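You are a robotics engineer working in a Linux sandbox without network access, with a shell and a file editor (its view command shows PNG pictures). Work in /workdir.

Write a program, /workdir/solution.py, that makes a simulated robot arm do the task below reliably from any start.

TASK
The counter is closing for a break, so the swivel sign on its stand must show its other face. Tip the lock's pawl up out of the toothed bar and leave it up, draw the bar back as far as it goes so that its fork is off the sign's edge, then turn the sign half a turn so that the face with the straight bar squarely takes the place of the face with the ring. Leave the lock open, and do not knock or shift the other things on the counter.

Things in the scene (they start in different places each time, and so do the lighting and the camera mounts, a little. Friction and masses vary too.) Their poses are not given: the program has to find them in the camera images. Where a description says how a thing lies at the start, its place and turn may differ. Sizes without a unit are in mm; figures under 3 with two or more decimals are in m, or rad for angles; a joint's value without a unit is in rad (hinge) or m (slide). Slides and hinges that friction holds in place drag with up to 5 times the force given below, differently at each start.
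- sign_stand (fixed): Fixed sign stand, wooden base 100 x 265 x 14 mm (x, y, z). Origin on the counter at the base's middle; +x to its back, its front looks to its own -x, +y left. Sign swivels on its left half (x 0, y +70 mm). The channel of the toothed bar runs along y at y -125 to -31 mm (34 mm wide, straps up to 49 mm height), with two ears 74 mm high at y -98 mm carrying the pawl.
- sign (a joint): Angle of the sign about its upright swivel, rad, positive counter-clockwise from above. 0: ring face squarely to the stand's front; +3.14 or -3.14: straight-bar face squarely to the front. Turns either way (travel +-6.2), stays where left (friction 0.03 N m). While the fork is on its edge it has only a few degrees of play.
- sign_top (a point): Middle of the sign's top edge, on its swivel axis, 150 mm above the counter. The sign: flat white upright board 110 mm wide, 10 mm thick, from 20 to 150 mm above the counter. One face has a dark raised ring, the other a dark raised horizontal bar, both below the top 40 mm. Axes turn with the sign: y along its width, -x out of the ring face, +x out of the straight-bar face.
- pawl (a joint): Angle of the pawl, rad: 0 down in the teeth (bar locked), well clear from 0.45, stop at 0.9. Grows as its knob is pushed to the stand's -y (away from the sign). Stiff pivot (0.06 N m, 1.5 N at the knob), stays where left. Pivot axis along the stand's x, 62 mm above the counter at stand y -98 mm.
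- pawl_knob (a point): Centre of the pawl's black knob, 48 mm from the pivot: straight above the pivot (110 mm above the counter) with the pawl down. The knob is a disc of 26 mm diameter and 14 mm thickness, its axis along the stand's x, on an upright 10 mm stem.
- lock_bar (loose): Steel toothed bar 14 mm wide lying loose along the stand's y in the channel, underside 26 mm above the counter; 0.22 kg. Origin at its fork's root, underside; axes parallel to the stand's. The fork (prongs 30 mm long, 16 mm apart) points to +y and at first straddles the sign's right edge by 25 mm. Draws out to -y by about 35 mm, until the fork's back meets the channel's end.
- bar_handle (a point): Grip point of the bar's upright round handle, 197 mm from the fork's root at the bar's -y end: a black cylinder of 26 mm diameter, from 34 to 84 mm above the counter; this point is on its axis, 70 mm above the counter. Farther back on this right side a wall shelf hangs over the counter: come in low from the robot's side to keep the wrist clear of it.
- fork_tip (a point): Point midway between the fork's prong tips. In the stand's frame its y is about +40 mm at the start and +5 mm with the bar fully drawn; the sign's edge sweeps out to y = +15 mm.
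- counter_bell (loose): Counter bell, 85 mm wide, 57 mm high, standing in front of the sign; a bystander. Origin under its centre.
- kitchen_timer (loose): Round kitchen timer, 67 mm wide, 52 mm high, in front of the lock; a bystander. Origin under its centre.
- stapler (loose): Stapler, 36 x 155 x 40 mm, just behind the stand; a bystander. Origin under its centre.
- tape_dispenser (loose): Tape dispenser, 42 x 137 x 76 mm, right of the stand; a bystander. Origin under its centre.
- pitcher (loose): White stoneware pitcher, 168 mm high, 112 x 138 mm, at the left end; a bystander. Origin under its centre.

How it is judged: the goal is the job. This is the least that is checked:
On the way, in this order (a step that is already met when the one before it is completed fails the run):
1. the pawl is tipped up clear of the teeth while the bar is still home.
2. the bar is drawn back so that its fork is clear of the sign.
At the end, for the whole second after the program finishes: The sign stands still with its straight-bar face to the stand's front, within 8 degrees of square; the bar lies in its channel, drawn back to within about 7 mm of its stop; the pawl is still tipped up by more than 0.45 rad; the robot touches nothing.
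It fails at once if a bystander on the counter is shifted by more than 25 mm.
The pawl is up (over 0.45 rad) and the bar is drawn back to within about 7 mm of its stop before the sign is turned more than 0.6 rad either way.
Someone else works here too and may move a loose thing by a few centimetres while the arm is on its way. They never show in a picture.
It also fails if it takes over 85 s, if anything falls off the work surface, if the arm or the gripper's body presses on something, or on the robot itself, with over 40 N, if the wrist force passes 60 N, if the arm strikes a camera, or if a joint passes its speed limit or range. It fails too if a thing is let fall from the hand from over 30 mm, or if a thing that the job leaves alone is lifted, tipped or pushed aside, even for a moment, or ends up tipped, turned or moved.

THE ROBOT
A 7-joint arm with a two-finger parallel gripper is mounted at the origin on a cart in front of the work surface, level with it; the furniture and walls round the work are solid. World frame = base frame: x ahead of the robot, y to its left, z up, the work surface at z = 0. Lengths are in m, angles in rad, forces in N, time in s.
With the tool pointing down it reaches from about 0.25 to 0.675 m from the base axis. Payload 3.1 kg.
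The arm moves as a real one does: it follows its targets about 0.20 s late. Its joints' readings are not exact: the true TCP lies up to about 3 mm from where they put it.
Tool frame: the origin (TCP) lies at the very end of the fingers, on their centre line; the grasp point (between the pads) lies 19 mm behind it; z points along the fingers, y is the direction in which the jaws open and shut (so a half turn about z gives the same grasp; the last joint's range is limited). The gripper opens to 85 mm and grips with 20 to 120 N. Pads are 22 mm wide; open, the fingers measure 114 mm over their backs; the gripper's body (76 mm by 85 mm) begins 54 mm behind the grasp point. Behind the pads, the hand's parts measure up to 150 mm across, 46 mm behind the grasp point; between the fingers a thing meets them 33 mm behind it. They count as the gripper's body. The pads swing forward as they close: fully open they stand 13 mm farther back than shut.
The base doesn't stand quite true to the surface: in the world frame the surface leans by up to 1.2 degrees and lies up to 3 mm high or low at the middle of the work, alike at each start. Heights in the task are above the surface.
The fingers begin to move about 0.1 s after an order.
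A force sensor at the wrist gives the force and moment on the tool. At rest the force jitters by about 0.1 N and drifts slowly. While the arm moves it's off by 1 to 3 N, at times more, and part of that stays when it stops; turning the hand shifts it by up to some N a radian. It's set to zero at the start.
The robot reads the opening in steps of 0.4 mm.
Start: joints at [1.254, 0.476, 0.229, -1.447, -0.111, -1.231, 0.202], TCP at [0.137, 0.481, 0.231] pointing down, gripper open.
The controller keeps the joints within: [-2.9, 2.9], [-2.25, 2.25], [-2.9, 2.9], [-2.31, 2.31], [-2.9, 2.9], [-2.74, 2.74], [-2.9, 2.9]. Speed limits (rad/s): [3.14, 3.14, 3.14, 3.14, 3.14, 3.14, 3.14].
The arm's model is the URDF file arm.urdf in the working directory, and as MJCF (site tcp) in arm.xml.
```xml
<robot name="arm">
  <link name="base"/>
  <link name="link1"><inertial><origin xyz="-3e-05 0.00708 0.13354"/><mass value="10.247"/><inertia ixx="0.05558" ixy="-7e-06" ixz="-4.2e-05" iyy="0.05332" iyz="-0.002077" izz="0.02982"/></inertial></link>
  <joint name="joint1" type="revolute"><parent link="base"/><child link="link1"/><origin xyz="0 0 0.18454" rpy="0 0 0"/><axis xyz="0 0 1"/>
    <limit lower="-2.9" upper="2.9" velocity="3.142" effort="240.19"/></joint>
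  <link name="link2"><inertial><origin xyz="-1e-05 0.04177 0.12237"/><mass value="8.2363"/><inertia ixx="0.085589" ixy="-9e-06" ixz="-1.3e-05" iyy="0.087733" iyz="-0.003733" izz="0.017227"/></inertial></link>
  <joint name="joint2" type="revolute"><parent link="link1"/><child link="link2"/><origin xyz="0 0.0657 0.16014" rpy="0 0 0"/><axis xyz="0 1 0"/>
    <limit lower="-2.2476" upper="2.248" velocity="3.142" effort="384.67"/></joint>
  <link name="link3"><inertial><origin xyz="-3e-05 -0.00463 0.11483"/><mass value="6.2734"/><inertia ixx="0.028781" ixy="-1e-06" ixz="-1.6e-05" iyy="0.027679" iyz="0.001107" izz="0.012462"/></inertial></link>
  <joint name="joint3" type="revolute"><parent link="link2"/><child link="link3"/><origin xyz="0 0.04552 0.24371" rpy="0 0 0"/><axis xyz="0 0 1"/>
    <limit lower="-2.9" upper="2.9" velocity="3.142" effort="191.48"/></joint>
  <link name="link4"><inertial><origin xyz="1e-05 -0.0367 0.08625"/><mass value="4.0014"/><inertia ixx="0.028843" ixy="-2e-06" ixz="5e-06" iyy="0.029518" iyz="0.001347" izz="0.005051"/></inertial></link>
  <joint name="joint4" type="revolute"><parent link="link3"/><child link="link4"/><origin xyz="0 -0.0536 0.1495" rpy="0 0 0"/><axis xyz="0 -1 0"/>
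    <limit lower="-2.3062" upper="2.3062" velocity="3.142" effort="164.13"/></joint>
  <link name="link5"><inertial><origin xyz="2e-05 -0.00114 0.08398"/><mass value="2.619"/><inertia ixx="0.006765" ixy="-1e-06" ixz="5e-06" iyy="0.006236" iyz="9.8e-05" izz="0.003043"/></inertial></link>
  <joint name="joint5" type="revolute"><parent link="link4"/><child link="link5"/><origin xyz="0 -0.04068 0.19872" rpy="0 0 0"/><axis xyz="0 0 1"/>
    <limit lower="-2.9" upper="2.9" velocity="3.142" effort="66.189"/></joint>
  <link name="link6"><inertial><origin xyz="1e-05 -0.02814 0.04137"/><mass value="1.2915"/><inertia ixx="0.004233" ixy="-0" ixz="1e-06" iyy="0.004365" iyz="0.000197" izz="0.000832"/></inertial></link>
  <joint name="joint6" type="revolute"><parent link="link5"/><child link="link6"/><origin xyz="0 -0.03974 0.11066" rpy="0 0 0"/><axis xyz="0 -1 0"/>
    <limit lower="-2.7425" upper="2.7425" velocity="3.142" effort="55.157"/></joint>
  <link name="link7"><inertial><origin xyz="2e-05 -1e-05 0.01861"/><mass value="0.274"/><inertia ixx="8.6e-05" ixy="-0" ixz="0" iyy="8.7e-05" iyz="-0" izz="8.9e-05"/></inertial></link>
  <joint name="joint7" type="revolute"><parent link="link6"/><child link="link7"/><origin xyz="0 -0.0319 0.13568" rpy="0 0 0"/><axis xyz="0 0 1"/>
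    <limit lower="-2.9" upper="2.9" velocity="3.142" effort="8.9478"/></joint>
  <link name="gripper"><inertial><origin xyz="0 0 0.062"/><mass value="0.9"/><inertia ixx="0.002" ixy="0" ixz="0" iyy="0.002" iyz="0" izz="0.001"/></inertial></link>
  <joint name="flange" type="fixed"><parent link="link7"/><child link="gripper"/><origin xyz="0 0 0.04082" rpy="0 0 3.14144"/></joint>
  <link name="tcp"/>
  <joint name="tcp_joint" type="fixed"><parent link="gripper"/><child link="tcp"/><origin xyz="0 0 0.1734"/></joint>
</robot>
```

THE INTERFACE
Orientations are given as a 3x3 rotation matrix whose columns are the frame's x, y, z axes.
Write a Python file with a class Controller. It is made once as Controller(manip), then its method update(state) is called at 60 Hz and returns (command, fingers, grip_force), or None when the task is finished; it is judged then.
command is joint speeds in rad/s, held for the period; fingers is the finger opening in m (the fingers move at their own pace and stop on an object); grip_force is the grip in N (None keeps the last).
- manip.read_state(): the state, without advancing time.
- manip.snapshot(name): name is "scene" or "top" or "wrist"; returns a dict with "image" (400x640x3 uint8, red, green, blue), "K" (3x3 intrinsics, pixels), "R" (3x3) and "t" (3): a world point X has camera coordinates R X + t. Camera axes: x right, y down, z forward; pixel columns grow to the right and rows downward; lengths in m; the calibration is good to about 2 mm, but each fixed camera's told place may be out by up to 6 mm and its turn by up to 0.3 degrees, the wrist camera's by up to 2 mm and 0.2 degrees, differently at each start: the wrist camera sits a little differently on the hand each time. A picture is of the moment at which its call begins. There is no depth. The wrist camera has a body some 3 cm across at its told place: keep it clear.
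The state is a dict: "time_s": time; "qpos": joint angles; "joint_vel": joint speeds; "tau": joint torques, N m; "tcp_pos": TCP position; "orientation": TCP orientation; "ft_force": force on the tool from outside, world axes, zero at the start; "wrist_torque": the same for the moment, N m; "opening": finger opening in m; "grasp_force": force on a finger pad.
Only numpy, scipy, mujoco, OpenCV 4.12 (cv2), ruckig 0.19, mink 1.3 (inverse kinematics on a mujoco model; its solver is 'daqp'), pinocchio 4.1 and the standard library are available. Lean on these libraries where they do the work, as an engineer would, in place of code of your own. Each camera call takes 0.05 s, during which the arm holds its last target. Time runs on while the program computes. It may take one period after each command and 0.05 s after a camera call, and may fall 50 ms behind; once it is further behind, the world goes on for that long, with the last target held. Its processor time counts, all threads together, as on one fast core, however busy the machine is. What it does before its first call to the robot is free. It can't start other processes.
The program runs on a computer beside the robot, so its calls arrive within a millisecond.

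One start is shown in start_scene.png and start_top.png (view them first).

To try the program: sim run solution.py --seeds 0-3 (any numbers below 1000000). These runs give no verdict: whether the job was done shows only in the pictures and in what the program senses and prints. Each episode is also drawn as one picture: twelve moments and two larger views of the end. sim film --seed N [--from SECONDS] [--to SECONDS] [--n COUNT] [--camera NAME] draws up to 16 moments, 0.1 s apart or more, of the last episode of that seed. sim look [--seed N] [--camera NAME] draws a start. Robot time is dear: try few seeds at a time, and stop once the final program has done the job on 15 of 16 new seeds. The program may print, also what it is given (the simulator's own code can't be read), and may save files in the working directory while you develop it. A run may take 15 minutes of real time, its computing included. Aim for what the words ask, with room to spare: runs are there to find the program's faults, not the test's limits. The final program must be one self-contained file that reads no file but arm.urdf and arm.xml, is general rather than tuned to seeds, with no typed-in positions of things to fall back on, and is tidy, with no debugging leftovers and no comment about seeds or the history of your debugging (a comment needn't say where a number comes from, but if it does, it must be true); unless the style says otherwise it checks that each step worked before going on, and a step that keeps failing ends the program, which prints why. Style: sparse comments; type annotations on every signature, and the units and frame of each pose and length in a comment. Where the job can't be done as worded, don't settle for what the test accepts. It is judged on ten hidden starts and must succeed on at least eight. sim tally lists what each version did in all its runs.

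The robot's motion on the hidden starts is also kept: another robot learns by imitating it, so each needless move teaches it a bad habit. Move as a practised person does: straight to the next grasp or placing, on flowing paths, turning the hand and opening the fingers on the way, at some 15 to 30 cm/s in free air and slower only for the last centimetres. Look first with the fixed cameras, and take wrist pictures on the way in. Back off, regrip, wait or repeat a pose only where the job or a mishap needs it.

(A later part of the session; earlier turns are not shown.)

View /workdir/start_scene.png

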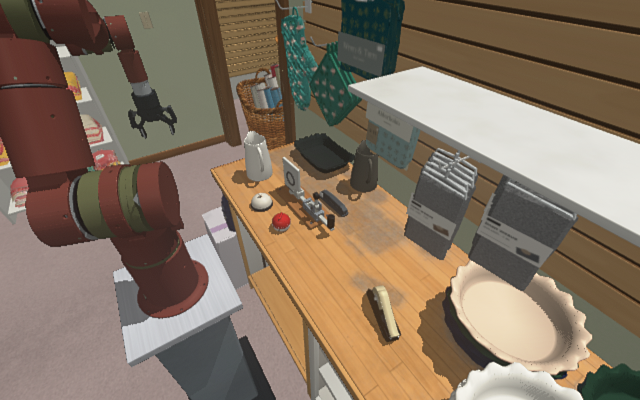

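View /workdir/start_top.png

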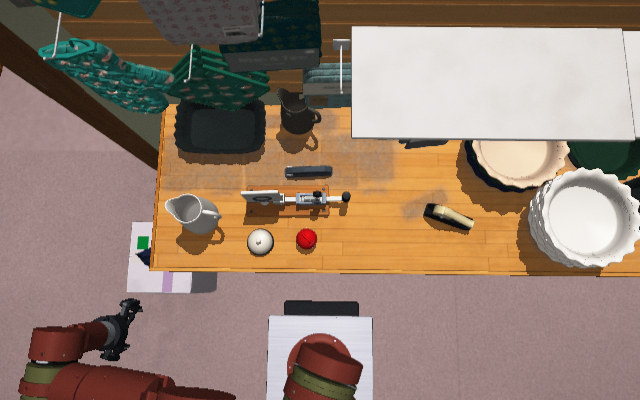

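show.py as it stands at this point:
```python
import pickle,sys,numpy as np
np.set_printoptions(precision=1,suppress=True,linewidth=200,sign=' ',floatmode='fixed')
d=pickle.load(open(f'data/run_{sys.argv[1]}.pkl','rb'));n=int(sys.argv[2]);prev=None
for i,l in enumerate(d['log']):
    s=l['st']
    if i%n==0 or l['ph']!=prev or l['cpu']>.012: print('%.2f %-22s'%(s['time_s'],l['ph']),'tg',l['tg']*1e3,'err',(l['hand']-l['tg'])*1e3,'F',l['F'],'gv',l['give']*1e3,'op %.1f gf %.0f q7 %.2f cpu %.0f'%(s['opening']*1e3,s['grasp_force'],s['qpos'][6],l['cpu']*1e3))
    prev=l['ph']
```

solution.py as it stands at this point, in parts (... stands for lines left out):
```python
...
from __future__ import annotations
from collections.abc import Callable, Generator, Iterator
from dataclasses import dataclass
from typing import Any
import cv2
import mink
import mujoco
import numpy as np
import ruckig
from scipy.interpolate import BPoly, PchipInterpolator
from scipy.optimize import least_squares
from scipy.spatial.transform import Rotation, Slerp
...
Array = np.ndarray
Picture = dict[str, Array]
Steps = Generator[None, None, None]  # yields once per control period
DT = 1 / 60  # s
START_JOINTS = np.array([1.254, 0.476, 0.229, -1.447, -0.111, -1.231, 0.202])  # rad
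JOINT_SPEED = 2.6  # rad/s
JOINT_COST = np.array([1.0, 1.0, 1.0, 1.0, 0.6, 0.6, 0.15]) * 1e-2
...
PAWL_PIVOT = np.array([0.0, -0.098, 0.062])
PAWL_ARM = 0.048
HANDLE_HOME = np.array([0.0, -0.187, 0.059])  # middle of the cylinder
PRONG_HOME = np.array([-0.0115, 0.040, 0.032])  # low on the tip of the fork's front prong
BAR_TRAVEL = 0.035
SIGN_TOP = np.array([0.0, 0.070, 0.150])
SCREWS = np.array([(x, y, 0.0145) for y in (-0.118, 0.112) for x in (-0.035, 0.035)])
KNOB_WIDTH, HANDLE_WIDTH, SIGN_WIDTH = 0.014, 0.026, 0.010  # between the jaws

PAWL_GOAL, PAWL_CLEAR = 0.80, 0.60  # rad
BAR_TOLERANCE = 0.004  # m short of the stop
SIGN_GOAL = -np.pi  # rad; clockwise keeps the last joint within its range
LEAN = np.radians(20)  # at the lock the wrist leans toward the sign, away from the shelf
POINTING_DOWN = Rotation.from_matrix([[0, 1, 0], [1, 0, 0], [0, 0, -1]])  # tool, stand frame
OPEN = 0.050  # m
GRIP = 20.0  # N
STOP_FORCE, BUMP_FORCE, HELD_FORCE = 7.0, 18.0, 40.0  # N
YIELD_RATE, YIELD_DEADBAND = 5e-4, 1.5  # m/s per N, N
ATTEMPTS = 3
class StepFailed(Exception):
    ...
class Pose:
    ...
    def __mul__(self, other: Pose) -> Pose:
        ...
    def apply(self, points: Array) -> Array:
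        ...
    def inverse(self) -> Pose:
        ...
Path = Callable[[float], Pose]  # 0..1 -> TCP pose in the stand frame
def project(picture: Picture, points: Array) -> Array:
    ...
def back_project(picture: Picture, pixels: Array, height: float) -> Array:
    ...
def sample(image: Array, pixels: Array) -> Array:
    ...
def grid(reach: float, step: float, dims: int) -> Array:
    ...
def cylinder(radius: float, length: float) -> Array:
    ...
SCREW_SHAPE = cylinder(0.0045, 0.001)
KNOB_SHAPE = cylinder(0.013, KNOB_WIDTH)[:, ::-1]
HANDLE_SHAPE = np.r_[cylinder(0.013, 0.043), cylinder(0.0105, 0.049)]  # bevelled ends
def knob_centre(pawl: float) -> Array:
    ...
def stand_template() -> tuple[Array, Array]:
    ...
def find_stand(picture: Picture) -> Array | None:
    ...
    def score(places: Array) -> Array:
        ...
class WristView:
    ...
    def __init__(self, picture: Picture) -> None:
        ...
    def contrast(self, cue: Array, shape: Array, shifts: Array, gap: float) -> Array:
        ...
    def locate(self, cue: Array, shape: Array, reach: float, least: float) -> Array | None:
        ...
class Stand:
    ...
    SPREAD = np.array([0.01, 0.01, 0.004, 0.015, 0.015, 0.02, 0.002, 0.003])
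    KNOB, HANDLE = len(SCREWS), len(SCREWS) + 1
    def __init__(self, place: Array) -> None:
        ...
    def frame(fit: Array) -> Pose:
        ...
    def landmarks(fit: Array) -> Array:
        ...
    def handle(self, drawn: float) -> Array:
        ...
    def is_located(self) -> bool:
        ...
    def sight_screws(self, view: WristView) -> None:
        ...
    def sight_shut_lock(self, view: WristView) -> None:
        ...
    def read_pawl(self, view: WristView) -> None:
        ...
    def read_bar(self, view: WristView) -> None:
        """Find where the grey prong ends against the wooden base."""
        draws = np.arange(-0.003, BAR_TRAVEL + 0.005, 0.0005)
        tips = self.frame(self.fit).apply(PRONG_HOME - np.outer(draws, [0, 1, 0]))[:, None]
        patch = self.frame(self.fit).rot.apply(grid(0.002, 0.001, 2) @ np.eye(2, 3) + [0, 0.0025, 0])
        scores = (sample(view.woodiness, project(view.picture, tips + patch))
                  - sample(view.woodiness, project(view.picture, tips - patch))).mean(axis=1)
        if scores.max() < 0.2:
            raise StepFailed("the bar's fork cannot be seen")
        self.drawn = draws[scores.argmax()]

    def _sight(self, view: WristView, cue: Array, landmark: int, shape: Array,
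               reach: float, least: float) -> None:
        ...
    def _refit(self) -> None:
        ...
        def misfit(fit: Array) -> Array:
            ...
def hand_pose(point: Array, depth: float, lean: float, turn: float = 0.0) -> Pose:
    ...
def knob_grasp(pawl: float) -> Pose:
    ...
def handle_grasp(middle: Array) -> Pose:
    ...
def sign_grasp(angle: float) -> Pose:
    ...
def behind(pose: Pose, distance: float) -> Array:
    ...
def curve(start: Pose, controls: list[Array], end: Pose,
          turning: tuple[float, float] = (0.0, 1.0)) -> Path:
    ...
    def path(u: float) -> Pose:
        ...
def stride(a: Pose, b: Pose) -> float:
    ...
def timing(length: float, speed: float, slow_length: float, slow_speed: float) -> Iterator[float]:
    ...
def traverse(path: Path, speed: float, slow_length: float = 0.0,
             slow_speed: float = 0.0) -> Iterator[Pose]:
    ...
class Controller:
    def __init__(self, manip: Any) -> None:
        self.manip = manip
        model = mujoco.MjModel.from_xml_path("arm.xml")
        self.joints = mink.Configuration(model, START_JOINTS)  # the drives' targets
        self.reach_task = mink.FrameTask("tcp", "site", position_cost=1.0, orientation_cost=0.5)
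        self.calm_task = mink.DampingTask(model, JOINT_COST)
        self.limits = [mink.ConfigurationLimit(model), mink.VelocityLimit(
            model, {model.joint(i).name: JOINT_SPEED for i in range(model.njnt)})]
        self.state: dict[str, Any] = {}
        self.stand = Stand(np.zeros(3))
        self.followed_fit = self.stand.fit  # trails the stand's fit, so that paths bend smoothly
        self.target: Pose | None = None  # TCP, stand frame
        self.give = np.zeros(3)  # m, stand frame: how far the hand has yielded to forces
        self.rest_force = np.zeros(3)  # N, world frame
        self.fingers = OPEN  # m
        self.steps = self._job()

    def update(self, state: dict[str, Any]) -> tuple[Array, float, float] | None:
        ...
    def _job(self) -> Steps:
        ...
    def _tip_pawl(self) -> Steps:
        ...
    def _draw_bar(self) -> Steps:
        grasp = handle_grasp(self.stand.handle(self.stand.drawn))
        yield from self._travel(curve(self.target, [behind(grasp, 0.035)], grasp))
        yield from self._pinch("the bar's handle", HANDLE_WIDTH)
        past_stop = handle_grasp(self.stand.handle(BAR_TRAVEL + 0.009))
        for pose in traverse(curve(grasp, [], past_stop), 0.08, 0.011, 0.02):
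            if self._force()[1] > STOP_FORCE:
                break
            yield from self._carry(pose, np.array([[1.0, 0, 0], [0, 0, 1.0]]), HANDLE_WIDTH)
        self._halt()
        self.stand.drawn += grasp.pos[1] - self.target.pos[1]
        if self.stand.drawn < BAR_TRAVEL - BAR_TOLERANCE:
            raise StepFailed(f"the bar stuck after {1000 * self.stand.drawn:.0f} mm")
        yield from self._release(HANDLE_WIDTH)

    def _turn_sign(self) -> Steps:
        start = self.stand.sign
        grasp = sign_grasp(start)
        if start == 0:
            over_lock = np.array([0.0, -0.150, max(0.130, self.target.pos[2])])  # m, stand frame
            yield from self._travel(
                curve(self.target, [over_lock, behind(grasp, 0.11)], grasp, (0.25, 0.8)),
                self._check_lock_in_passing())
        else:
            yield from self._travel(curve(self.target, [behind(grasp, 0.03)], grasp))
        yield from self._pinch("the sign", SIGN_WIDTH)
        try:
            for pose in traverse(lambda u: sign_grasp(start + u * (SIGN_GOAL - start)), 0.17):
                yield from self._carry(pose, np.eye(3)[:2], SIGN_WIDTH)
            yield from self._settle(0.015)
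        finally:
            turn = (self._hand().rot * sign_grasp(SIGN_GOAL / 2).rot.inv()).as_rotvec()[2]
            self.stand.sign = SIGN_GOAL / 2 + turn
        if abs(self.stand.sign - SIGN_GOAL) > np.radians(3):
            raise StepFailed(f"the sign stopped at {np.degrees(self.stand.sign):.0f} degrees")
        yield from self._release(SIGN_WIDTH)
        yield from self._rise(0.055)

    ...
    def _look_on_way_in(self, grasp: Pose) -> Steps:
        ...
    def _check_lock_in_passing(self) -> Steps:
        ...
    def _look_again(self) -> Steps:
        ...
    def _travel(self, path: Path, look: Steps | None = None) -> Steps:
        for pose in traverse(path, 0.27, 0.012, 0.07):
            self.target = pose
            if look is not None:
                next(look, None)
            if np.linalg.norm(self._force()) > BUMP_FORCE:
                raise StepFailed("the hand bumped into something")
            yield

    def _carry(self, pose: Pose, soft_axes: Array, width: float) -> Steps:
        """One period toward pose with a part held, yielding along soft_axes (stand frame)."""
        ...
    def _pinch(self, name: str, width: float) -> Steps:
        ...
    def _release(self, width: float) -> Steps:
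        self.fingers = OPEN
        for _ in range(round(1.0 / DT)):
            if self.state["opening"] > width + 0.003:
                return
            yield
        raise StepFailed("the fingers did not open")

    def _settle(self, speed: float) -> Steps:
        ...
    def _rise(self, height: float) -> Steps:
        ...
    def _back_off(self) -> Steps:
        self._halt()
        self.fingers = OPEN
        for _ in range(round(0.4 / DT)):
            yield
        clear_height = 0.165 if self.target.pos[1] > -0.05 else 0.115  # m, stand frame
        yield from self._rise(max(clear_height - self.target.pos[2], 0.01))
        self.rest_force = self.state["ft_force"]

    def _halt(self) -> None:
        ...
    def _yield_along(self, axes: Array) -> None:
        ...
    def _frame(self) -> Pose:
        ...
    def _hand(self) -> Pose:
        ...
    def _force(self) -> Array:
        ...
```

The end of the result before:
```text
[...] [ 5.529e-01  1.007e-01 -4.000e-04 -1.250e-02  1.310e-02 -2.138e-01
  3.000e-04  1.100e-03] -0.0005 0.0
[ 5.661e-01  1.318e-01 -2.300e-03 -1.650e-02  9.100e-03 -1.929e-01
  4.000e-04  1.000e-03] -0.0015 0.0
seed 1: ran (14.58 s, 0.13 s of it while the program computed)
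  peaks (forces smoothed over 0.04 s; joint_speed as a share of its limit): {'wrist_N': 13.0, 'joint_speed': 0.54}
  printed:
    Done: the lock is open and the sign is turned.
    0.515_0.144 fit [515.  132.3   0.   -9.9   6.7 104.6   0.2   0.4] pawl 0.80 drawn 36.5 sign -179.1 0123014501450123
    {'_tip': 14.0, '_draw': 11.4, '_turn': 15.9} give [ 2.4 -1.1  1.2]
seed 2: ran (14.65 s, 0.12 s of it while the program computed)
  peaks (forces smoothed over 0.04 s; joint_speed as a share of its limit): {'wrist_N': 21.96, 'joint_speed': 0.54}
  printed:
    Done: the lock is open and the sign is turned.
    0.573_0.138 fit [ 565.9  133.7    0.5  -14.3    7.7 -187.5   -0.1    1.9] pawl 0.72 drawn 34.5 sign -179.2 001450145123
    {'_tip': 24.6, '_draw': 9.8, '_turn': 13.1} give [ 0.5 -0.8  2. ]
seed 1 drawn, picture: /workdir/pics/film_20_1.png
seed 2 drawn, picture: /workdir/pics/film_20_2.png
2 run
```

```bash
cd /workdir; python show.py 0.573_0.138 7 | cut -c1-175 | tail -n +17
```

View /workdir/pics/film_20_2.png

```text
2.03 _tip_pawl/_travel      tg [-121.0   16.9  225.0] err [-48.7  30.8   2.1] F [-0.4  0.7 -0.1] gv [ 0.0  0.0  0.0] op 50.0 gf 0 q7 -0.62 cpu 0
2.15 _tip_pawl/_travel      tg [-94.6  -0.1 221.9] err [-47.9  30.3   3.6] F [-0.1 -0.3 -0.3] gv [ 0.0  0.0  0.0] op 50.0 gf 0 q7 -0.67 cpu 2
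2.17 _tip_pawl/_travel      tg [-90.9  -2.6 221.4] err [-47.7  31.0   3.8] F [-0.5  0.5  0.1] gv [ 0.0  0.0  0.0] op 50.0 gf 0 q7 -0.67 cpu 36
2.32 _tip_pawl/_travel      tg [-68.8 -17.4 217.3] err [-38.0  28.1   3.8] F [ 0.8 -0.3 -0.8] gv [ 0.0  0.0  0.0] op 50.0 gf 0 q7 -0.72 cpu 0
2.43 _tip_pawl/_travel      tg [-43.9 -35.2 209.7] err [-42.6  33.9   8.6] F [-1.1  0.6  0.4] gv [ 0.0  0.0  0.0] op 50.0 gf 0 q7 -0.76 cpu 3
2.55 _tip_pawl/_travel      tg [-21.9 -53.3 196.5] err [-41.2  35.1  16.3] F [-0.7 -0.1  0.9] gv [ 0.0  0.0  0.0] op 50.0 gf 0 q7 -0.80 cpu 3
2.62 _tip_pawl/_travel      tg [-12.2 -63.3 185.1] err [-38.1  34.2  23.0] F [-0.4  0.5  0.6] gv [ 0.0  0.0  0.0] op 50.0 gf 0 q7 -0.82 cpu 23
2.72 _tip_pawl/_travel      tg [ -7.0 -70.2 174.8] err [-25.1  24.3  23.5] F [ 0.8  0.2 -1.2] gv [ 0.0  0.0  0.0] op 50.0 gf 0 q7 -0.85 cpu 0
2.83 _tip_pawl/_travel      tg [ -1.4 -83.2 148.4] err [-16.6  23.5  37.7] F [-0.6  0.6  0.1] gv [ 0.0  0.0  0.0] op 50.0 gf 0 q7 -0.88 cpu 0
2.88 _tip_pawl/_travel      tg [ -0.6 -87.2 138.5] err [-11.7  22.7  40.3] F [-0.4  0.9  0.5] gv [ 0.0  0.0  0.0] op 50.0 gf 0 q7 -0.89 cpu 30
2.95 _tip_pawl/_travel      tg [ -0.5 -88.4 135.6] err [-6.6 16.2 30.9] F [ 0.8 -0.4  0.5] gv [ 0.0  0.0  0.0] op 50.0 gf 0 q7 -0.90 cpu 15
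3.00 _tip_pawl/_travel      tg [ -0.2 -91.4 127.8] err [-5.2 13.5 28.9] F [ 0.6 -1.0 -0.9] gv [ 0.0  0.0  0.0] op 50.0 gf 0 q7 -0.90 cpu 0
3.12 _tip_pawl/_travel      tg [ -0.0 -95.9 115.7] err [-2.1 10.4 24.1] F [ 0.5  0.4  0.0] gv [ 0.0  0.0  0.0] op 50.0 gf 0 q7 -0.91 cpu 1
3.23 _tip_pawl/_travel      tg [ -0.0 -98.8 107.8] err [-1.3  7.3 16.9] F [ 0.5 -1.3 -0.7] gv [ 0.0  0.0  0.0] op 50.0 gf 0 q7 -0.91 cpu 0
3.35 _tip_pawl/_travel      tg [  -0.0 -101.1  101.6] err [-0.8  5.6 12.8] F [ 0.6 -0.4  0.2] gv [ 0.0  0.0  0.0] op 50.0 gf 0 q7 -0.91 cpu 0
3.47 _tip_pawl/_travel      tg [   0.0 -101.4  100.6] err [-0.3  2.9  6.3] F [-0.4 -0.0 -0.1] gv [ 0.0  0.0  0.0] op 50.0 gf 0 q7 -0.91 cpu 1
3.48 _tip_pawl/_pinch       tg [   0.0 -101.4  100.6] err [-0.3  2.5  5.4] F [ 0.0  0.0  0.0] gv [ 0.0  0.0  0.0] op 50.0 gf 0 q7 -0.91 cpu 0
3.58 _tip_pawl/_pinch       tg [   0.0 -101.4  100.6] err [-0.3  1.0  1.9] F [ 0.0  0.0  0.0] gv [ 0.0  0.0  0.0] op 50.0 gf 0 q7 -0.91 cpu 2
3.70 _tip_pawl/_pinch       tg [   0.0 -101.4  100.6] err [ 0.0  0.7  0.8] F [ 0.0  0.0  0.0] gv [ 0.0  0.0  0.0] op 34.4 gf 0 q7 -0.91 cpu 0
3.82 _tip_pawl/_pinch       tg [   0.0 -101.4  100.6] err [ 0.1  0.5  0.4] F [ 0.1 -0.0  0.1] gv [ 0.0  0.0  0.0] op 16.8 gf 0 q7 -0.91 cpu 1
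3.90 _tip_pawl/_carry       tg [   0.0 -101.4  100.6] err [ 0.1  0.4  0.4] F [-0.4  0.8  3.0] gv [ 0.0 -0.0  0.0] op 13.6 gf 26 q7 -0.91 cpu 3
3.93 _tip_pawl/_carry       tg [   0.0 -101.5  100.6] err [ 0.1  0.5  0.3] F [-0.4  0.7  2.2] gv [ 0.0 -0.0  0.0] op 13.6 gf 26 q7 -0.91 cpu 0
4.05 _tip_pawl/_carry       tg [   0.0 -105.5  100.4] err [ 0.1  4.4  0.4] F [-0.8  1.6  4.6] gv [ 0.0 -0.0  0.2] op 13.6 gf 26 q7 -0.91 cpu 2
4.17 _tip_pawl/_carry       tg [   0.0 -112.3   99.3] err [  0.2  11.1   1.0] F [-4.8  8.0 14.6] gv [-0.1 -0.1  0.5] op 13.6 gf 28 q7 -0.91 cpu 1
4.28 _tip_pawl/_carry       tg [   0.0 -119.0   97.3] err [  0.5  16.1   2.2] F [-5.5 12.1 17.9] gv [-0.3 -0.3  1.2] op 13.6 gf 28 q7 -0.92 cpu 0
4.40 _tip_pawl/_carry       tg [   0.0 -125.3   94.2] err [  0.7  15.3   3.8] F [-4.9  9.4 13.9] gv [-0.5 -0.5  1.6] op 13.6 gf 28 q7 -0.93 cpu 0
4.52 _tip_pawl/_carry       tg [   0.0 -131.1   90.3] err [  0.9  14.3   5.6] F [-4.2  8.5 13.3] gv [-0.7 -0.6  1.8] op 13.6 gf 28 q7 -0.94 cpu 0
4.63 _tip_pawl/_carry       tg [   0.0 -135.3   86.6] err [  0.9  11.9   6.6] F [-3.1  7.5 12.1] gv [-0.8 -0.7  1.9] op 13.6 gf 29 q7 -0.94 cpu 0
4.75 _tip_pawl/_settle      tg [   0.0 -135.9   86.0] err [ 1.0  7.1  4.2] F [-2.5  7.4 10.7] gv [-0.9 -0.8  2.0] op 13.6 gf 29 q7 -0.95 cpu 0
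4.85 _tip_pawl/_release     tg [   0.0 -135.9   86.0] err [ 1.0  4.0  2.2] F [-2.2  7.2 10.1] gv [-0.9 -0.8  2.0] op 13.6 gf 29 q7 -0.95 cpu 1
4.87 _tip_pawl/_release     tg [   0.0 -135.9   86.0] err [ 1.0  3.8  2.0] F [-2.2  6.9 10.4] gv [-0.9 -0.8  2.0] op 13.6 gf 29 q7 -0.95 cpu 0
4.98 _draw_bar/_travel      tg [   0.0 -135.9   86.0] err [ 0.9  2.0  1.1] F [ 0.8 -0.5  0.0] gv [-0.9 -0.8  2.0] op 17.2 gf 0 q7 -0.95 cpu 3
5.10 _draw_bar/_travel      tg [   0.0 -138.2   86.3] err [ 0.1  1.7 -0.2] F [ 0.5 -0.5  0.0] gv [-0.9 -0.8  2.0] op 34.4 gf 0 q7 -0.95 cpu 0
5.22 _draw_bar/_travel      tg [   0.0 -149.1   86.9] err [ 0.1 12.6 -1.1] F [ 0.2  0.3 -0.1] gv [-0.9 -0.8  2.0] op 49.6 gf 0 q7 -0.96 cpu 0
5.33 _draw_bar/_travel      tg [   0.1 -166.3   83.9] err [-0.4 24.5  1.4] F [ 0.0  0.9 -0.6] gv [-0.9 -0.8  2.0] op 50.0 gf 0 q7 -0.97 cpu 0
5.45 _draw_bar/_travel      tg [   0.1 -179.5   75.7] err [  0.2  24.7   9.5] F [-0.0 -0.1  0.3] gv [-0.9 -0.8  2.0] op 50.0 gf 0 q7 -0.99 cpu 0
5.57 _draw_bar/_travel      tg [   0.1 -185.3   68.6] err [  0.3  15.2  12.6] F [-0.7 -0.1  0.2] gv [-0.9 -0.8  2.0] op 50.0 gf 0 q7 -1.01 cpu 0
5.68 _draw_bar/_travel      tg [   0.1 -189.0   61.7] err [  0.2   9.2  12.8] F [ 0.7 -0.4 -0.4] gv [-0.9 -0.8  2.0] op 50.0 gf 0 q7 -1.02 cpu 0
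5.80 _draw_bar/_travel      tg [   0.1 -190.1   58.9] err [-0.0  5.1  8.2] F [ 0.4 -0.1 -0.3] gv [-0.9 -0.8  2.0] op 50.0 gf 0 q7 -1.02 cpu 0
5.85 _draw_bar/_pinch       tg [   0.1 -190.1   58.8] err [-0.2  3.5  5.4] F [ 0.0  0.0  0.0] gv [-0.9 -0.8  2.0] op 50.0 gf 0 q7 -1.02 cpu 1
5.92 _draw_bar/_pinch       tg [   0.1 -190.1   58.8] err [-0.4  1.9  2.7] F [ 0.0  0.0  0.0] gv [-0.9 -0.8  2.0] op 50.0 gf 0 q7 -1.02 cpu 0
6.03 _draw_bar/_pinch       tg [   0.1 -190.1   58.8] err [-0.2  1.0  0.8] F [ 0.0  0.0  0.0] gv [-0.9 -0.8  2.0] op 39.2 gf 0 q7 -1.03 cpu 0
6.15 _draw_bar/_pinch       tg [   0.1 -190.1   58.8] err [ 0.1  0.7  0.4] F [ 0.4  0.4  0.5] gv [-0.9 -0.8  2.0] op 25.2 gf 25 q7 -1.03 cpu 0
6.18 _draw_bar/_carry       tg [   0.1 -190.1   58.8] err [ 0.1  0.7  0.3] F [ 0.1  0.5  0.8] gv [-0.9 -0.8  2.0] op 25.2 gf 25 q7 -1.03 cpu 3
6.27 _draw_bar/_carry       tg [   0.1 -191.1   58.8] err [ 0.1  1.6  0.2] F [ 0.4  0.3  1.0] gv [-0.9 -0.8  2.0] op 25.2 gf 25 q7 -1.03 cpu 2
6.38 _draw_bar/_carry       tg [   0.1 -198.2   58.8] err [ 0.1  8.4  0.0] F [ 0.2  0.9  1.0] gv [-0.9 -0.8  2.0] op 25.2 gf 25 q7 -1.03 cpu 0
6.50 _draw_bar/_carry       tg [   0.1 -207.5   58.8] err [ 0.2 14.3 -0.3] F [ 0.4  0.9  1.5] gv [-0.9 -0.8  2.0] op 25.2 gf 25 q7 -1.03 cpu 0
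6.62 _draw_bar/_carry       tg [   0.1 -216.9   58.8] err [-0.3 15.5 -0.8] F [ 0.2 -0.0  1.0] gv [-0.9 -0.8  2.0] op 25.2 gf 25 q7 -1.05 cpu 1
6.73 _draw_bar/_carry       tg [   0.1 -223.5   58.8] err [-0.3 13.2 -0.5] F [ 1.0  0.9  0.4] gv [-0.9 -0.8  2.0] op 25.2 gf 25 q7 -1.06 cpu 2
6.85 _draw_bar/_carry       tg [   0.1 -226.0   58.8] err [-0.3  7.4 -0.3] F [ 0.6  0.1  0.6] gv [-0.9 -0.8  2.0] op 25.2 gf 25 q7 -1.07 cpu 0
6.97 _draw_bar/_carry       tg [   0.1 -228.3   58.8] err [-0.2  5.0 -0.2] F [ 0.3  0.2  0.1] gv [-0.9 -0.8  2.0] op 25.2 gf 25 q7 -1.08 cpu 0
7.08 _draw_bar/_carry       tg [   0.1 -230.6   58.8] err [ 0.0  5.4 -0.5] F [-0.0  3.4  0.1] gv [-0.9 -0.8  2.0] op 25.2 gf 25 q7 -1.09 cpu 0
7.17 _draw_bar/_release     tg [   0.4 -225.3   58.1] err [-0.0 -0.0 -0.0] F [-0.0  7.0  0.4] gv [-0.9 -0.8  2.0] op 25.2 gf 25 q7 -1.09 cpu 0
7.20 _draw_bar/_release     tg [   0.4 -225.3   58.1] err [ 0.1 -0.0 -0.2] F [-0.3  8.7  0.5] gv [-0.9 -0.8  2.0] op 25.2 gf 25 q7 -1.09 cpu 1
7.32 _turn_sign/_travel     tg [   0.4 -225.3   58.1] err [-0.4 -2.0  0.1] F [-1.0 -1.4  0.4] gv [-0.9 -0.8  2.0] op 30.8 gf 0 q7 -1.10 cpu 7
7.43 _turn_sign/_travel     tg [   0.4 -223.6   59.7] err [-0.1 -3.4 -1.5] F [ 0.4  0.2  0.2] gv [-0.9 -0.8  2.0] op 48.4 gf 0 q7 -1.09 cpu 3
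7.55 _turn_sign/_travel     tg [   0.4 -215.5   67.0] err [ -0.9 -11.9  -8.3] F [ 0.4 -0.9 -0.2] gv [-0.9 -0.8  2.0] op 50.0 gf 0 q7 -1.09 cpu 0
7.67 _turn_sign/_travel     tg [   0.3 -199.6   79.7] err [ -1.0 -22.7 -17.6] F [ 0.7 -0.4 -0.5] gv [-0.9 -0.8  2.0] op 50.0 gf 0 q7 -1.09 cpu 0
7.78 _turn_sign/_travel     tg [   0.2 -175.8   96.5] err [ -0.4 -35.2 -25.4] F [-0.7 -0.8 -1.1] gv [-0.9 -0.8  2.0] op 50.0 gf 0 q7 -1.08 cpu 2
7.90 _turn_sign/_travel     tg [   0.2 -149.1  113.1] err [ -0.0 -44.0 -28.5] F [-0.8 -1.8 -0.0] gv [-0.9 -0.8  2.0] op 50.0 gf 0 q7 -1.05 cpu 1
8.02 _turn_sign/_travel     tg [   0.1 -121.5  128.2] err [  0.5 -47.7 -28.0] F [ 0.2 -0.2  0.7] gv [-0.9 -0.8  2.0] op 50.0 gf 0 q7 -1.03 cpu 0
8.13 _turn_sign/_travel     tg [  0.1 -93.1 141.8] err [  0.5 -49.1 -26.4] F [ 0.2  0.4  0.3] gv [-0.9 -0.8  2.0] op 50.0 gf 0 q7 -1.00 cpu 16
8.30 _turn_sign/_travel     tg [  0.1 -63.9 153.7] err [  1.1 -42.9 -19.2] F [ 0.1  0.7  0.4] gv [-0.9 -0.8  2.0] op 50.0 gf 0 q7 -0.98 cpu 0
8.42 _turn_sign/_travel     tg [  0.0 -33.9 163.4] err [  0.1 -50.9 -19.0] F [ 0.9 -0.9 -0.1] gv [-0.9 -0.8  2.0] op 50.0 gf 0 q7 -0.97 cpu 1
8.53 _turn_sign/_travel     tg [  0.0  -3.1 169.8] err [  0.4 -54.0 -14.9] F [ 1.7  0.6  0.3] gv [-0.9 -0.8  2.0] op 50.0 gf 0 q7 -0.97 cpu 2
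8.65 _turn_sign/_travel     tg [   0.0   28.2  170.4] err [  0.2 -55.4  -6.8] F [ 0.5 -0.3  0.2] gv [-0.9 -0.8  2.0] op 50.0 gf 0 q7 -0.98 cpu 0
8.77 _turn_sign/_travel     tg [   0.0   54.2  160.8] err [  0.5 -51.6   8.0] F [ 0.4 -0.1 -0.0] gv [-0.9 -0.8  2.0] op 50.0 gf 0 q7 -0.97 cpu 1
8.85 _turn_sign/_travel     tg [   0.0   63.7  150.0] err [  1.1 -41.5  19.1] F [-0.3 -1.1  1.5] gv [-0.9 -0.8  2.0] op 50.0 gf 0 q7 -0.96 cpu 30
8.93 _turn_sign/_travel     tg [   0.0   65.7  146.0] err [  1.3 -24.6  17.2] F [ 0.2  0.9  0.3] gv [-0.9 -0.8  2.0] op 50.0 gf 0 q7 -0.95 cpu 0
9.05 _turn_sign/_travel     tg [   0.0   68.8  136.0] err [ -1.0 -11.7  15.6] F [ 0.0  0.2  0.2] gv [-0.9 -0.8  2.0] op 50.0 gf 0 q7 -0.93 cpu 0
9.17 _turn_sign/_travel     tg [   0.0   69.8  128.0] err [-0.2 -6.0 14.5] F [ 0.5 -0.7 -0.8] gv [-0.9 -0.8  2.0] op 50.0 gf 0 q7 -0.92 cpu 2
9.28 _turn_sign/_travel     tg [   0.0   70.0  123.2] err [ 0.5 -2.3 11.4] F [ 0.6 -0.2 -0.0] gv [-0.9 -0.8  2.0] op 50.0 gf 0 q7 -0.91 cpu 0
9.37 _turn_sign/_pinch      tg [   0.0   70.0  123.0] err [ 0.1 -1.3  6.0] F [ 0.0  0.0  0.0] gv [-0.9 -0.8  2.0] op 50.0 gf 0 q7 -0.91 cpu 0
9.40 _turn_sign/_pinch      tg [   0.0   70.0  123.0] err [-0.1 -1.1  4.3] F [ 0.0  0.0  0.0] gv [-0.9 -0.8  2.0] op 50.0 gf 0 q7 -0.91 cpu 0
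9.52 _turn_sign/_pinch      tg [   0.0   70.0  123.0] err [-0.1 -0.3  1.3] F [ 0.0  0.0  0.0] gv [-0.9 -0.8  2.0] op 44.0 gf 0 q7 -0.91 cpu 0
9.63 _turn_sign/_pinch      tg [   0.0   70.0  123.0] err [ 0.1  0.2  0.7] F [ 0.0  0.0  0.0] gv [-0.9 -0.8  2.0] op 26.8 gf 0 q7 -0.91 cpu 0
9.75 _turn_sign/_pinch      tg [   0.0   70.0  123.0] err [ 1.6  0.3  0.5] F [12.6  0.1 -3.5] gv [-0.7 -0.8  2.0] op 9.6 gf 21 q7 -0.91 cpu 0
9.80 _turn_sign/_carry      tg [   0.0   70.0  123.0] err [ 1.5  0.3  0.5] F [ 4.5  1.8 -2.8] gv [-0.6 -0.8  2.0] op 9.6 gf 26 q7 -0.91 cpu 6
9.87 _turn_sign/_carry      tg [   0.0   70.0  123.0] err [ 1.3  0.3  0.5] F [ 6.1 -0.8 -1.5] gv [-0.5 -0.8  2.0] op 9.6 gf 26 q7 -0.91 cpu 0
9.98 _turn_sign/_carry      tg [   0.0   70.0  123.0] err [ 1.1  0.3  0.5] F [ 5.4 -0.8  1.4] gv [-0.3 -0.8  2.0] op 9.6 gf 27 q7 -0.91 cpu 2
10.10 _turn_sign/_carry      tg [   0.0   70.0  123.0] err [ 1.0  0.3  0.5] F [ 5.7 -0.4  2.7] gv [-0.1 -0.8  2.0] op 9.6 gf 27 q7 -0.87 cpu 2
10.22 _turn_sign/_carry      tg [   0.0   70.0  123.0] err [ 0.8  0.3  0.5] F [ 4.6 -0.6  3.4] gv [ 0.1 -0.8  2.0] op 9.6 gf 27 q7 -0.77 cpu 0
10.33 _turn_sign/_carry      tg [   0.0   70.0  123.0] err [ 0.7  0.3  0.5] F [ 4.2 -0.8  3.6] gv [ 0.2 -0.8  2.0] op 9.6 gf 27 q7 -0.62 cpu 2
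10.45 _turn_sign/_carry      tg [   0.0   70.0  123.0] err [ 0.7  0.3  0.5] F [ 2.6 -0.1  4.4] gv [ 0.3 -0.8  2.0] op 9.6 gf 27 q7 -0.44 cpu 0
10.57 _turn_sign/_carry      tg [   0.0   70.0  123.0] err [ 0.7  0.3  0.5] F [ 2.4 -0.0  4.1] gv [ 0.4 -0.8  2.0] op 9.6 gf 27 q7 -0.24 cpu 0
10.68 _turn_sign/_carry      tg [   0.0   70.0  123.0] err [ 0.7  0.2  0.5] F [ 2.3  0.1  4.3] gv [ 0.4 -0.8  2.0] op 9.6 gf 27 q7 -0.05 cpu 0
10.80 _turn_sign/_carry      tg [   0.0   70.0  123.0] err [ 0.7  0.2  0.5] F [ 1.7 -0.9  5.2] gv [ 0.5 -0.8  2.0] op 9.6 gf 27 q7 0.15 cpu 2
10.92 _turn_sign/_carry      tg [   0.0   70.0  123.0] err [ 0.7  0.2  0.5] F [ 1.5 -0.7  5.9] gv [ 0.5 -0.8  2.0] op 9.6 gf 27 q7 0.35 cpu 0
11.03 _turn_sign/_carry      tg [   0.0   70.0  123.0] err [ 0.7  0.1  0.5] F [ 1.2 -0.7  5.2] gv [ 0.5 -0.8  2.0] op 9.6 gf 27 q7 0.55 cpu 2
11.15 _turn_sign/_carry      tg [   0.0   70.0  123.0] err [ 0.7  0.1  0.5] F [ 0.9 -0.7  5.1] gv [ 0.5 -0.8  2.0] op 9.6 gf 27 q7 0.74 cpu 0
11.27 _turn_sign/_carry      tg [   0.0   70.0  123.0] err [ 0.7  0.0  0.5] F [ 0.8 -0.8  4.6] gv [ 0.5 -0.8  2.0] op 9.6 gf 27 q7 0.94 cpu 3
11.38 _turn_sign/_carry      tg [   0.0   70.0  123.0] err [ 0.7 -0.0  0.5] F [ 0.9 -2.2  4.6] gv [ 0.5 -0.8  2.0] op 9.6 gf 27 q7 1.14 cpu 0
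11.50 _turn_sign/_carry      tg [   0.0   70.0  123.0] err [ 0.7 -0.1  0.5] F [ 0.2 -1.0  4.8] gv [ 0.5 -0.8  2.0] op 9.6 gf 27 q7 1.34 cpu 0
11.62 _turn_sign/_carry      tg [   0.0   70.0  123.0] err [ 0.7 -0.1  0.4] F [ 0.7 -0.9  4.6] gv [ 0.5 -0.8  2.0] op 9.6 gf 27 q7 1.53 cpu 1
11.73 _turn_sign/_carry      tg [   0.0   70.0  123.0] err [ 0.6 -0.1  0.5] F [ 0.0 -0.4  5.5] gv [ 0.5 -0.8  2.0] op 9.6 gf 27 q7 1.73 cpu 0
11.85 _turn_sign/_carry      tg [   0.0   70.0  123.0] err [ 0.6 -0.1  0.4] F [ 0.5 -2.0  6.0] gv [ 0.5 -0.8  2.0] op 9.6 gf 27 q7 1.92 cpu 0
11.97 _turn_sign/_carry      tg [   0.0   70.0  123.0] err [ 0.5 -0.1  0.4] F [-0.4 -0.6  6.3] gv [ 0.5 -0.8  2.0] op 9.6 gf 27 q7 2.08 cpu 0
12.02 _turn_sign/_settle     tg [   0.0   70.0  123.0] err [ 0.5 -0.1  0.4] F [-0.6 -1.1  5.4] gv [ 0.5 -0.8  2.0] op 9.6 gf 27 q7 2.13 cpu 0
12.08 _turn_sign/_settle     tg [   0.0   70.0  123.0] err [ 0.5 -0.1  0.4] F [-0.4 -0.7  5.5] gv [ 0.5 -0.8  2.0] op 9.6 gf 27 q7 2.17 cpu 0
12.20 _turn_sign/_settle     tg [   0.0   70.0  123.0] err [ 0.5 -0.1  0.4] F [-0.2 -1.2  5.6] gv [ 0.5 -0.8  2.0] op 9.6 gf 27 q7 2.20 cpu 1
12.23 _turn_sign/_release    tg [   0.0   70.0  123.0] err [ 0.5 -0.2  0.4] F [ 0.0 -1.2  5.6] gv [ 0.5 -0.8  2.0] op 9.6 gf 27 q7 2.21 cpu 0
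12.32 _turn_sign/_release    tg [   0.0   70.0  123.0] err [ 0.5 -0.1  0.4] F [-0.4 -1.1  5.6] gv [ 0.5 -0.8  2.0] op 9.6 gf 27 q7 2.22 cpu 0
12.37 _turn_sign/_rise       tg [   0.0   70.0  123.0] err [ 0.0 -0.1  0.0] F [-1.8  0.2  0.1] gv [ 0.5 -0.8  2.0] op 13.2 gf 0 q7 2.22 cpu 6
12.43 _turn_sign/_rise       tg [   0.0   70.0  123.6] err [-0.8  0.3 -1.3] F [-1.6  0.2 -0.3] gv [ 0.5 -0.8  2.0] op 22.8 gf 0 q7 2.22 cpu 0
12.55 _turn_sign/_rise       tg [   0.0   70.0  130.4] err [-0.7  0.1 -8.0] F [-1.0 -0.1 -0.2] gv [ 0.5 -0.8  2.0] op 40.4 gf 0 q7 2.22 cpu 0
12.67 _turn_sign/_rise       tg [   0.0   70.0  146.1] err [ -1.4  -0.3 -21.6] F [-1.2  0.0 -0.8] gv [ 0.5 -0.8  2.0] op 50.0 gf 0 q7 2.22 cpu 0
12.78 _turn_sign/_rise       tg [   0.0   70.0  164.0] err [ -1.1  -0.2 -29.0] F [-0.6  0.9 -0.5] gv [ 0.5 -0.8  2.0] op 50.0 gf 0 q7 2.22 cpu 2
12.90 _turn_sign/_rise       tg [   0.0   70.0  175.3] err [ -0.2   0.7 -24.0] F [-1.7  0.6 -0.1] gv [ 0.5 -0.8  2.0] op 50.0 gf 0 q7 2.23 cpu 0
13.02 _turn_sign/_rise       tg [   0.0   70.0  178.0] err [  0.4   0.8 -11.9] F [-1.1  0.3  0.7] gv [ 0.5 -0.8  2.0] op 50.0 gf 0 q7 2.23 cpu 0
13.07 _turn_sign/_rise/_settle tg [   0.0   70.0  178.0] err [ 0.5  0.9 -7.5] F [-1.0  0.3  0.5] gv [ 0.5 -0.8  2.0] op 50.0 gf 0 q7 2.23 cpu 0
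13.13 _turn_sign/_rise/_settle tg [   0.0   70.0  178.0] err [ 0.3  0.7 -3.9] F [-1.2  0.3  0.5] gv [ 0.5 -0.8  2.0] op 50.0 gf 0 q7 2.23 cpu 0
13.20                        tg [   0.0   70.0  178.0] err [-0.0  0.4 -2.4] F [-1.1  0.0 -0.0] gv [ 0.5 -0.8  2.0] op 50.0 gf 0 q7 2.23 cpu 0
```

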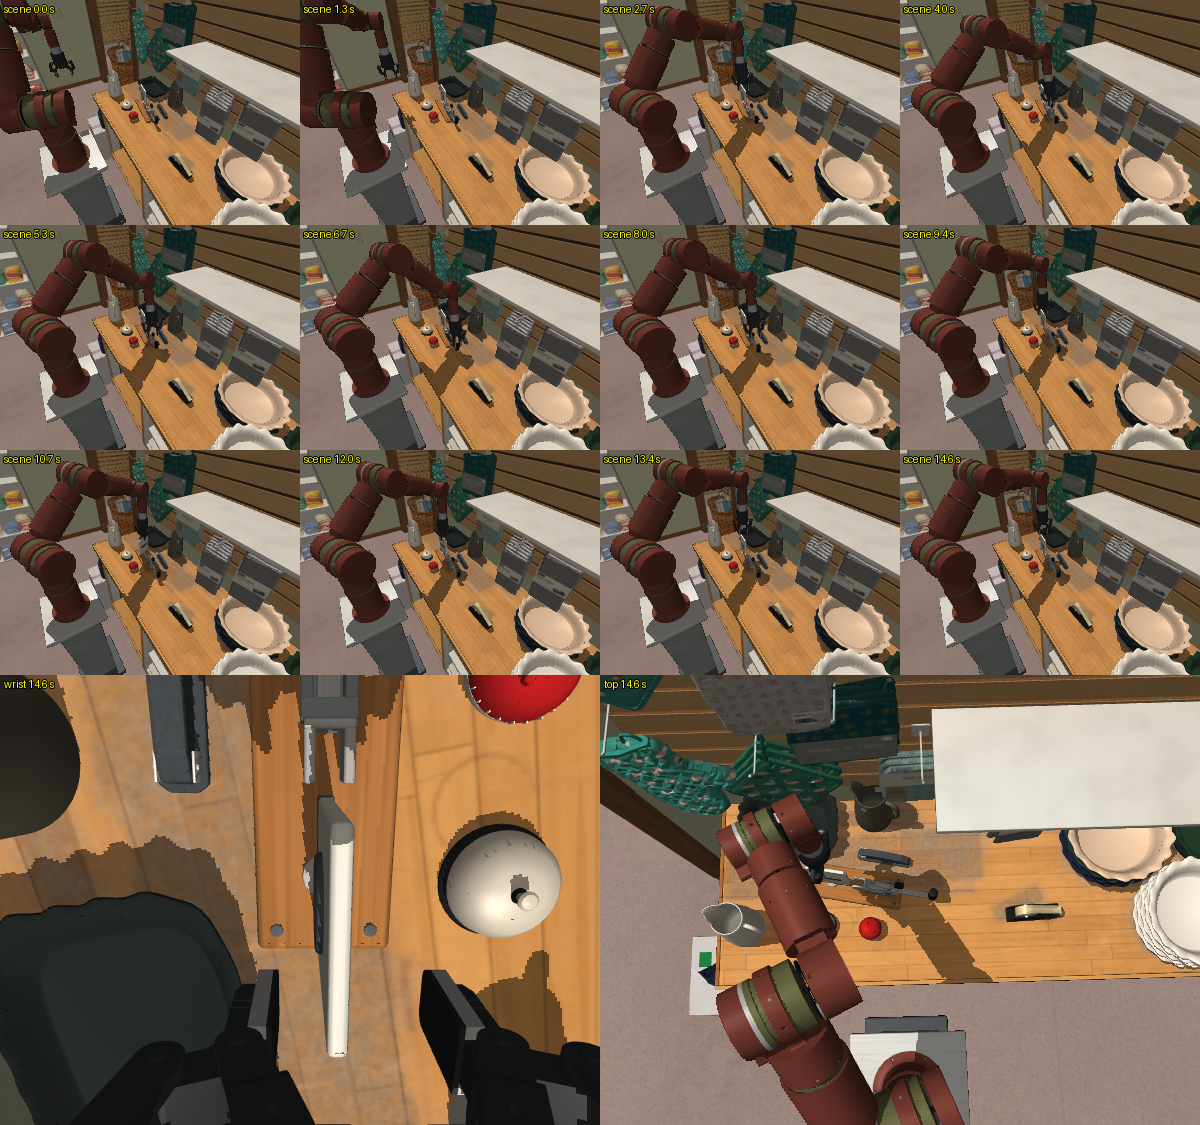

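```bash
cd /workdir; python - <<'E'
s=open('solution.py').read()
def rep(a,b):
    global s
    assert s.count(a)==1,a
    s=s.replace(a,b)
rep('''        if start == 0:
            over_lock = np.array([0.0, -0.150, max(0.130, self.target.pos[2])])  # m, stand frame
            yield from self._travel(
                curve(self.target, [over_lock, behind(grasp, 0.11)], grasp, (0.25, 0.8)),
                self._check_lock_in_passing())
        else:
            yield from self._travel(curve(self.target, [behind(grasp, 0.03)], grasp))
''','''        if self.target.pos[1] < PAWL_PIVOT[1]:
            # The way out from the lock stays low until the wrist is past the shelf's end.
            controls = [knob_centre(PAWL_GOAL) + [0, -0.018, 0.035], behind(grasp, 0.11)]
            yield from self._travel(curve(self.target, controls, grasp, (0.25, 0.8)),
                                    self._check_lock_in_passing())
        else:
            yield from self._travel(curve(self.target, [behind(grasp, 0.06)], grasp))
''')
rep('''                raise StepFailed("the hand bumped into something")
            yield
''','''                raise StepFailed("the hand bumped into something")
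            yield
        if look is not None:
            yield from look
''')
rep('''        self.fingers = OPEN
        for _ in range(round(1.0 / DT)):''','''        self.fingers = OPEN
        self.target, self.give = Pose(self.target.pos + self.give, self.target.rot), np.zeros(3)
        for _ in range(round(1.0 / DT)):''')
rep('''        self._halt()
        self.fingers = OPEN
''','''        self._halt()
        self.fingers = OPEN
''')
rep("PAWL_GOAL, PAWL_CLEAR = 0.80, 0.60","PAWL_GOAL, PAWL_CLEAR = 0.82, 0.60")
rep('''        tips = self.frame(self.fit).apply(PRONG_HOME - np.outer(draws, [0, 1, 0]))[:, None]
        patch = self.frame(self.fit).rot.apply(grid(0.002, 0.001, 2) @ np.eye(2, 3) + [0, 0.0025, 0])
''','''        frame = self.frame(self.fit)
        tips = frame.apply(PRONG_HOME - np.outer(draws, [0, 1, 0]))[:, None]
        patch = frame.rot.apply(grid(0.002, 0.001, 2) @ np.eye(2, 3) + [0, 0.0025, 0])
''')
open('solution.py','w').write(s)
E
cat > fault_tail.py <<'E'

_D = Controller
class Controller(_D):
    n=0
    def _tip_pawl(s):
        global PAWL_GOAL
        s.n+=1
        if s.n==1: PAWL_GOAL=0.5
        yield from super()._tip_pawl()
        PAWL_GOAL=0.82; s.stand.pawl=0.82
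    k=0
    def _draw_bar(s):
        global BAR_TRAVEL
        s.k+=1
        if s.k==1: BAR_TRAVEL=0.012
        yield from super()._draw_bar()
        BAR_TRAVEL=0.035
    m=0
    def _carry(s,pose,ax,w):
        if w==SIGN_WIDTH:
            s.m+=1
            if s.m==60: s.fingers=0.03
        yield from super()._carry(pose,ax,w)
E
cat solution.py dbg_tail.py > dbg.py; cat dbg.py fault_tail.py > fault.py; sim run fault.py --seeds 3; sim run dbg.py --seeds 9-11
```

```text
seed 3: ran (24.98 s, 0.07 s of it while the program computed)
  peaks (forces smoothed over 0.04 s; joint_speed as a share of its limit): {'wrist_N': 22.58, 'joint_speed': 0.55}
  printed:
    Attempt 1 failed: the pawl is only at 0.40 rad.
    Attempt 2 failed: the held part slipped.
    Done: the lock is open and the sign is turned.
    0.533_0.142 fit [530.5 144.3  -0.3 -11.7  11.9 -21.    0.1   0.2] pawl 0.92 drawn 35.5 sign -179.3 0014501451123
    {'_tip': 24.0, '_draw': 10.2, '_turn': 10.5} give [0. 0. 0.]
seed 3 drawn, picture: /workdir/pics/film_21_3.png
1 run
seed 9: ran (14.89 s, 0.44 s of it while the program computed)
  peaks (forces smoothed over 0.04 s; joint_speed as a share of its limit): {'wrist_N': 19.87, 'joint_speed': 0.54}
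  printed:
    Done: the lock is open and the sign is turned.
    0.547_0.173 fit [537.4 169.    0.9 -10.2   6.9  48.    0.    2.4] pawl 0.88 drawn 35.0 sign -179.2 00145014513
    {'_tip': 21.2, '_draw': 10.6, '_turn': 13.3} give [0. 0. 0.]
seed 10: ran (15.0 s, 0.38 s of it while the program computed)
  peaks (forces smoothed over 0.04 s; joint_speed as a share of its limit): {'wrist_N': 15.71, 'joint_speed': 0.54}
  printed:
    Done: the lock is open and the sign is turned.
    0.461_0.009 fit [ 457.     2.4    0.4  -10.1    3.5 -167.9    0.6   -0.3] pawl 0.80 drawn 35.5 sign -179.0 02014501450123
    {'_tip': 16.8, '_draw': 12.3, '_turn': 18.5} give [0. 0. 0.]
seed 11: ran (14.67 s, 0.6 s of it while the program computed)
  peaks (forces smoothed over 0.04 s; joint_speed as a share of its limit): {'wrist_N': 22.36, 'joint_speed': 0.54}
  printed:
    Done: the lock is open and the sign is turned.
    0.462_0.227 fit [ 469.2  222.8   -0.9  -11.7    3.4 -204.1    0.2    1.1] pawl 0.76 drawn 32.0 sign -179.0 0450145
    {'_tip': 23.7, '_draw': 10.4, '_turn': 12.1} give [0. 0. 0.]
seed 9 drawn, picture: /workdir/pics/film_24_9.png
seed 10 drawn, picture: /workdir/pics/film_24_10.png
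seed 11 drawn, picture: /workdir/pics/film_24_11.png
3 run
```

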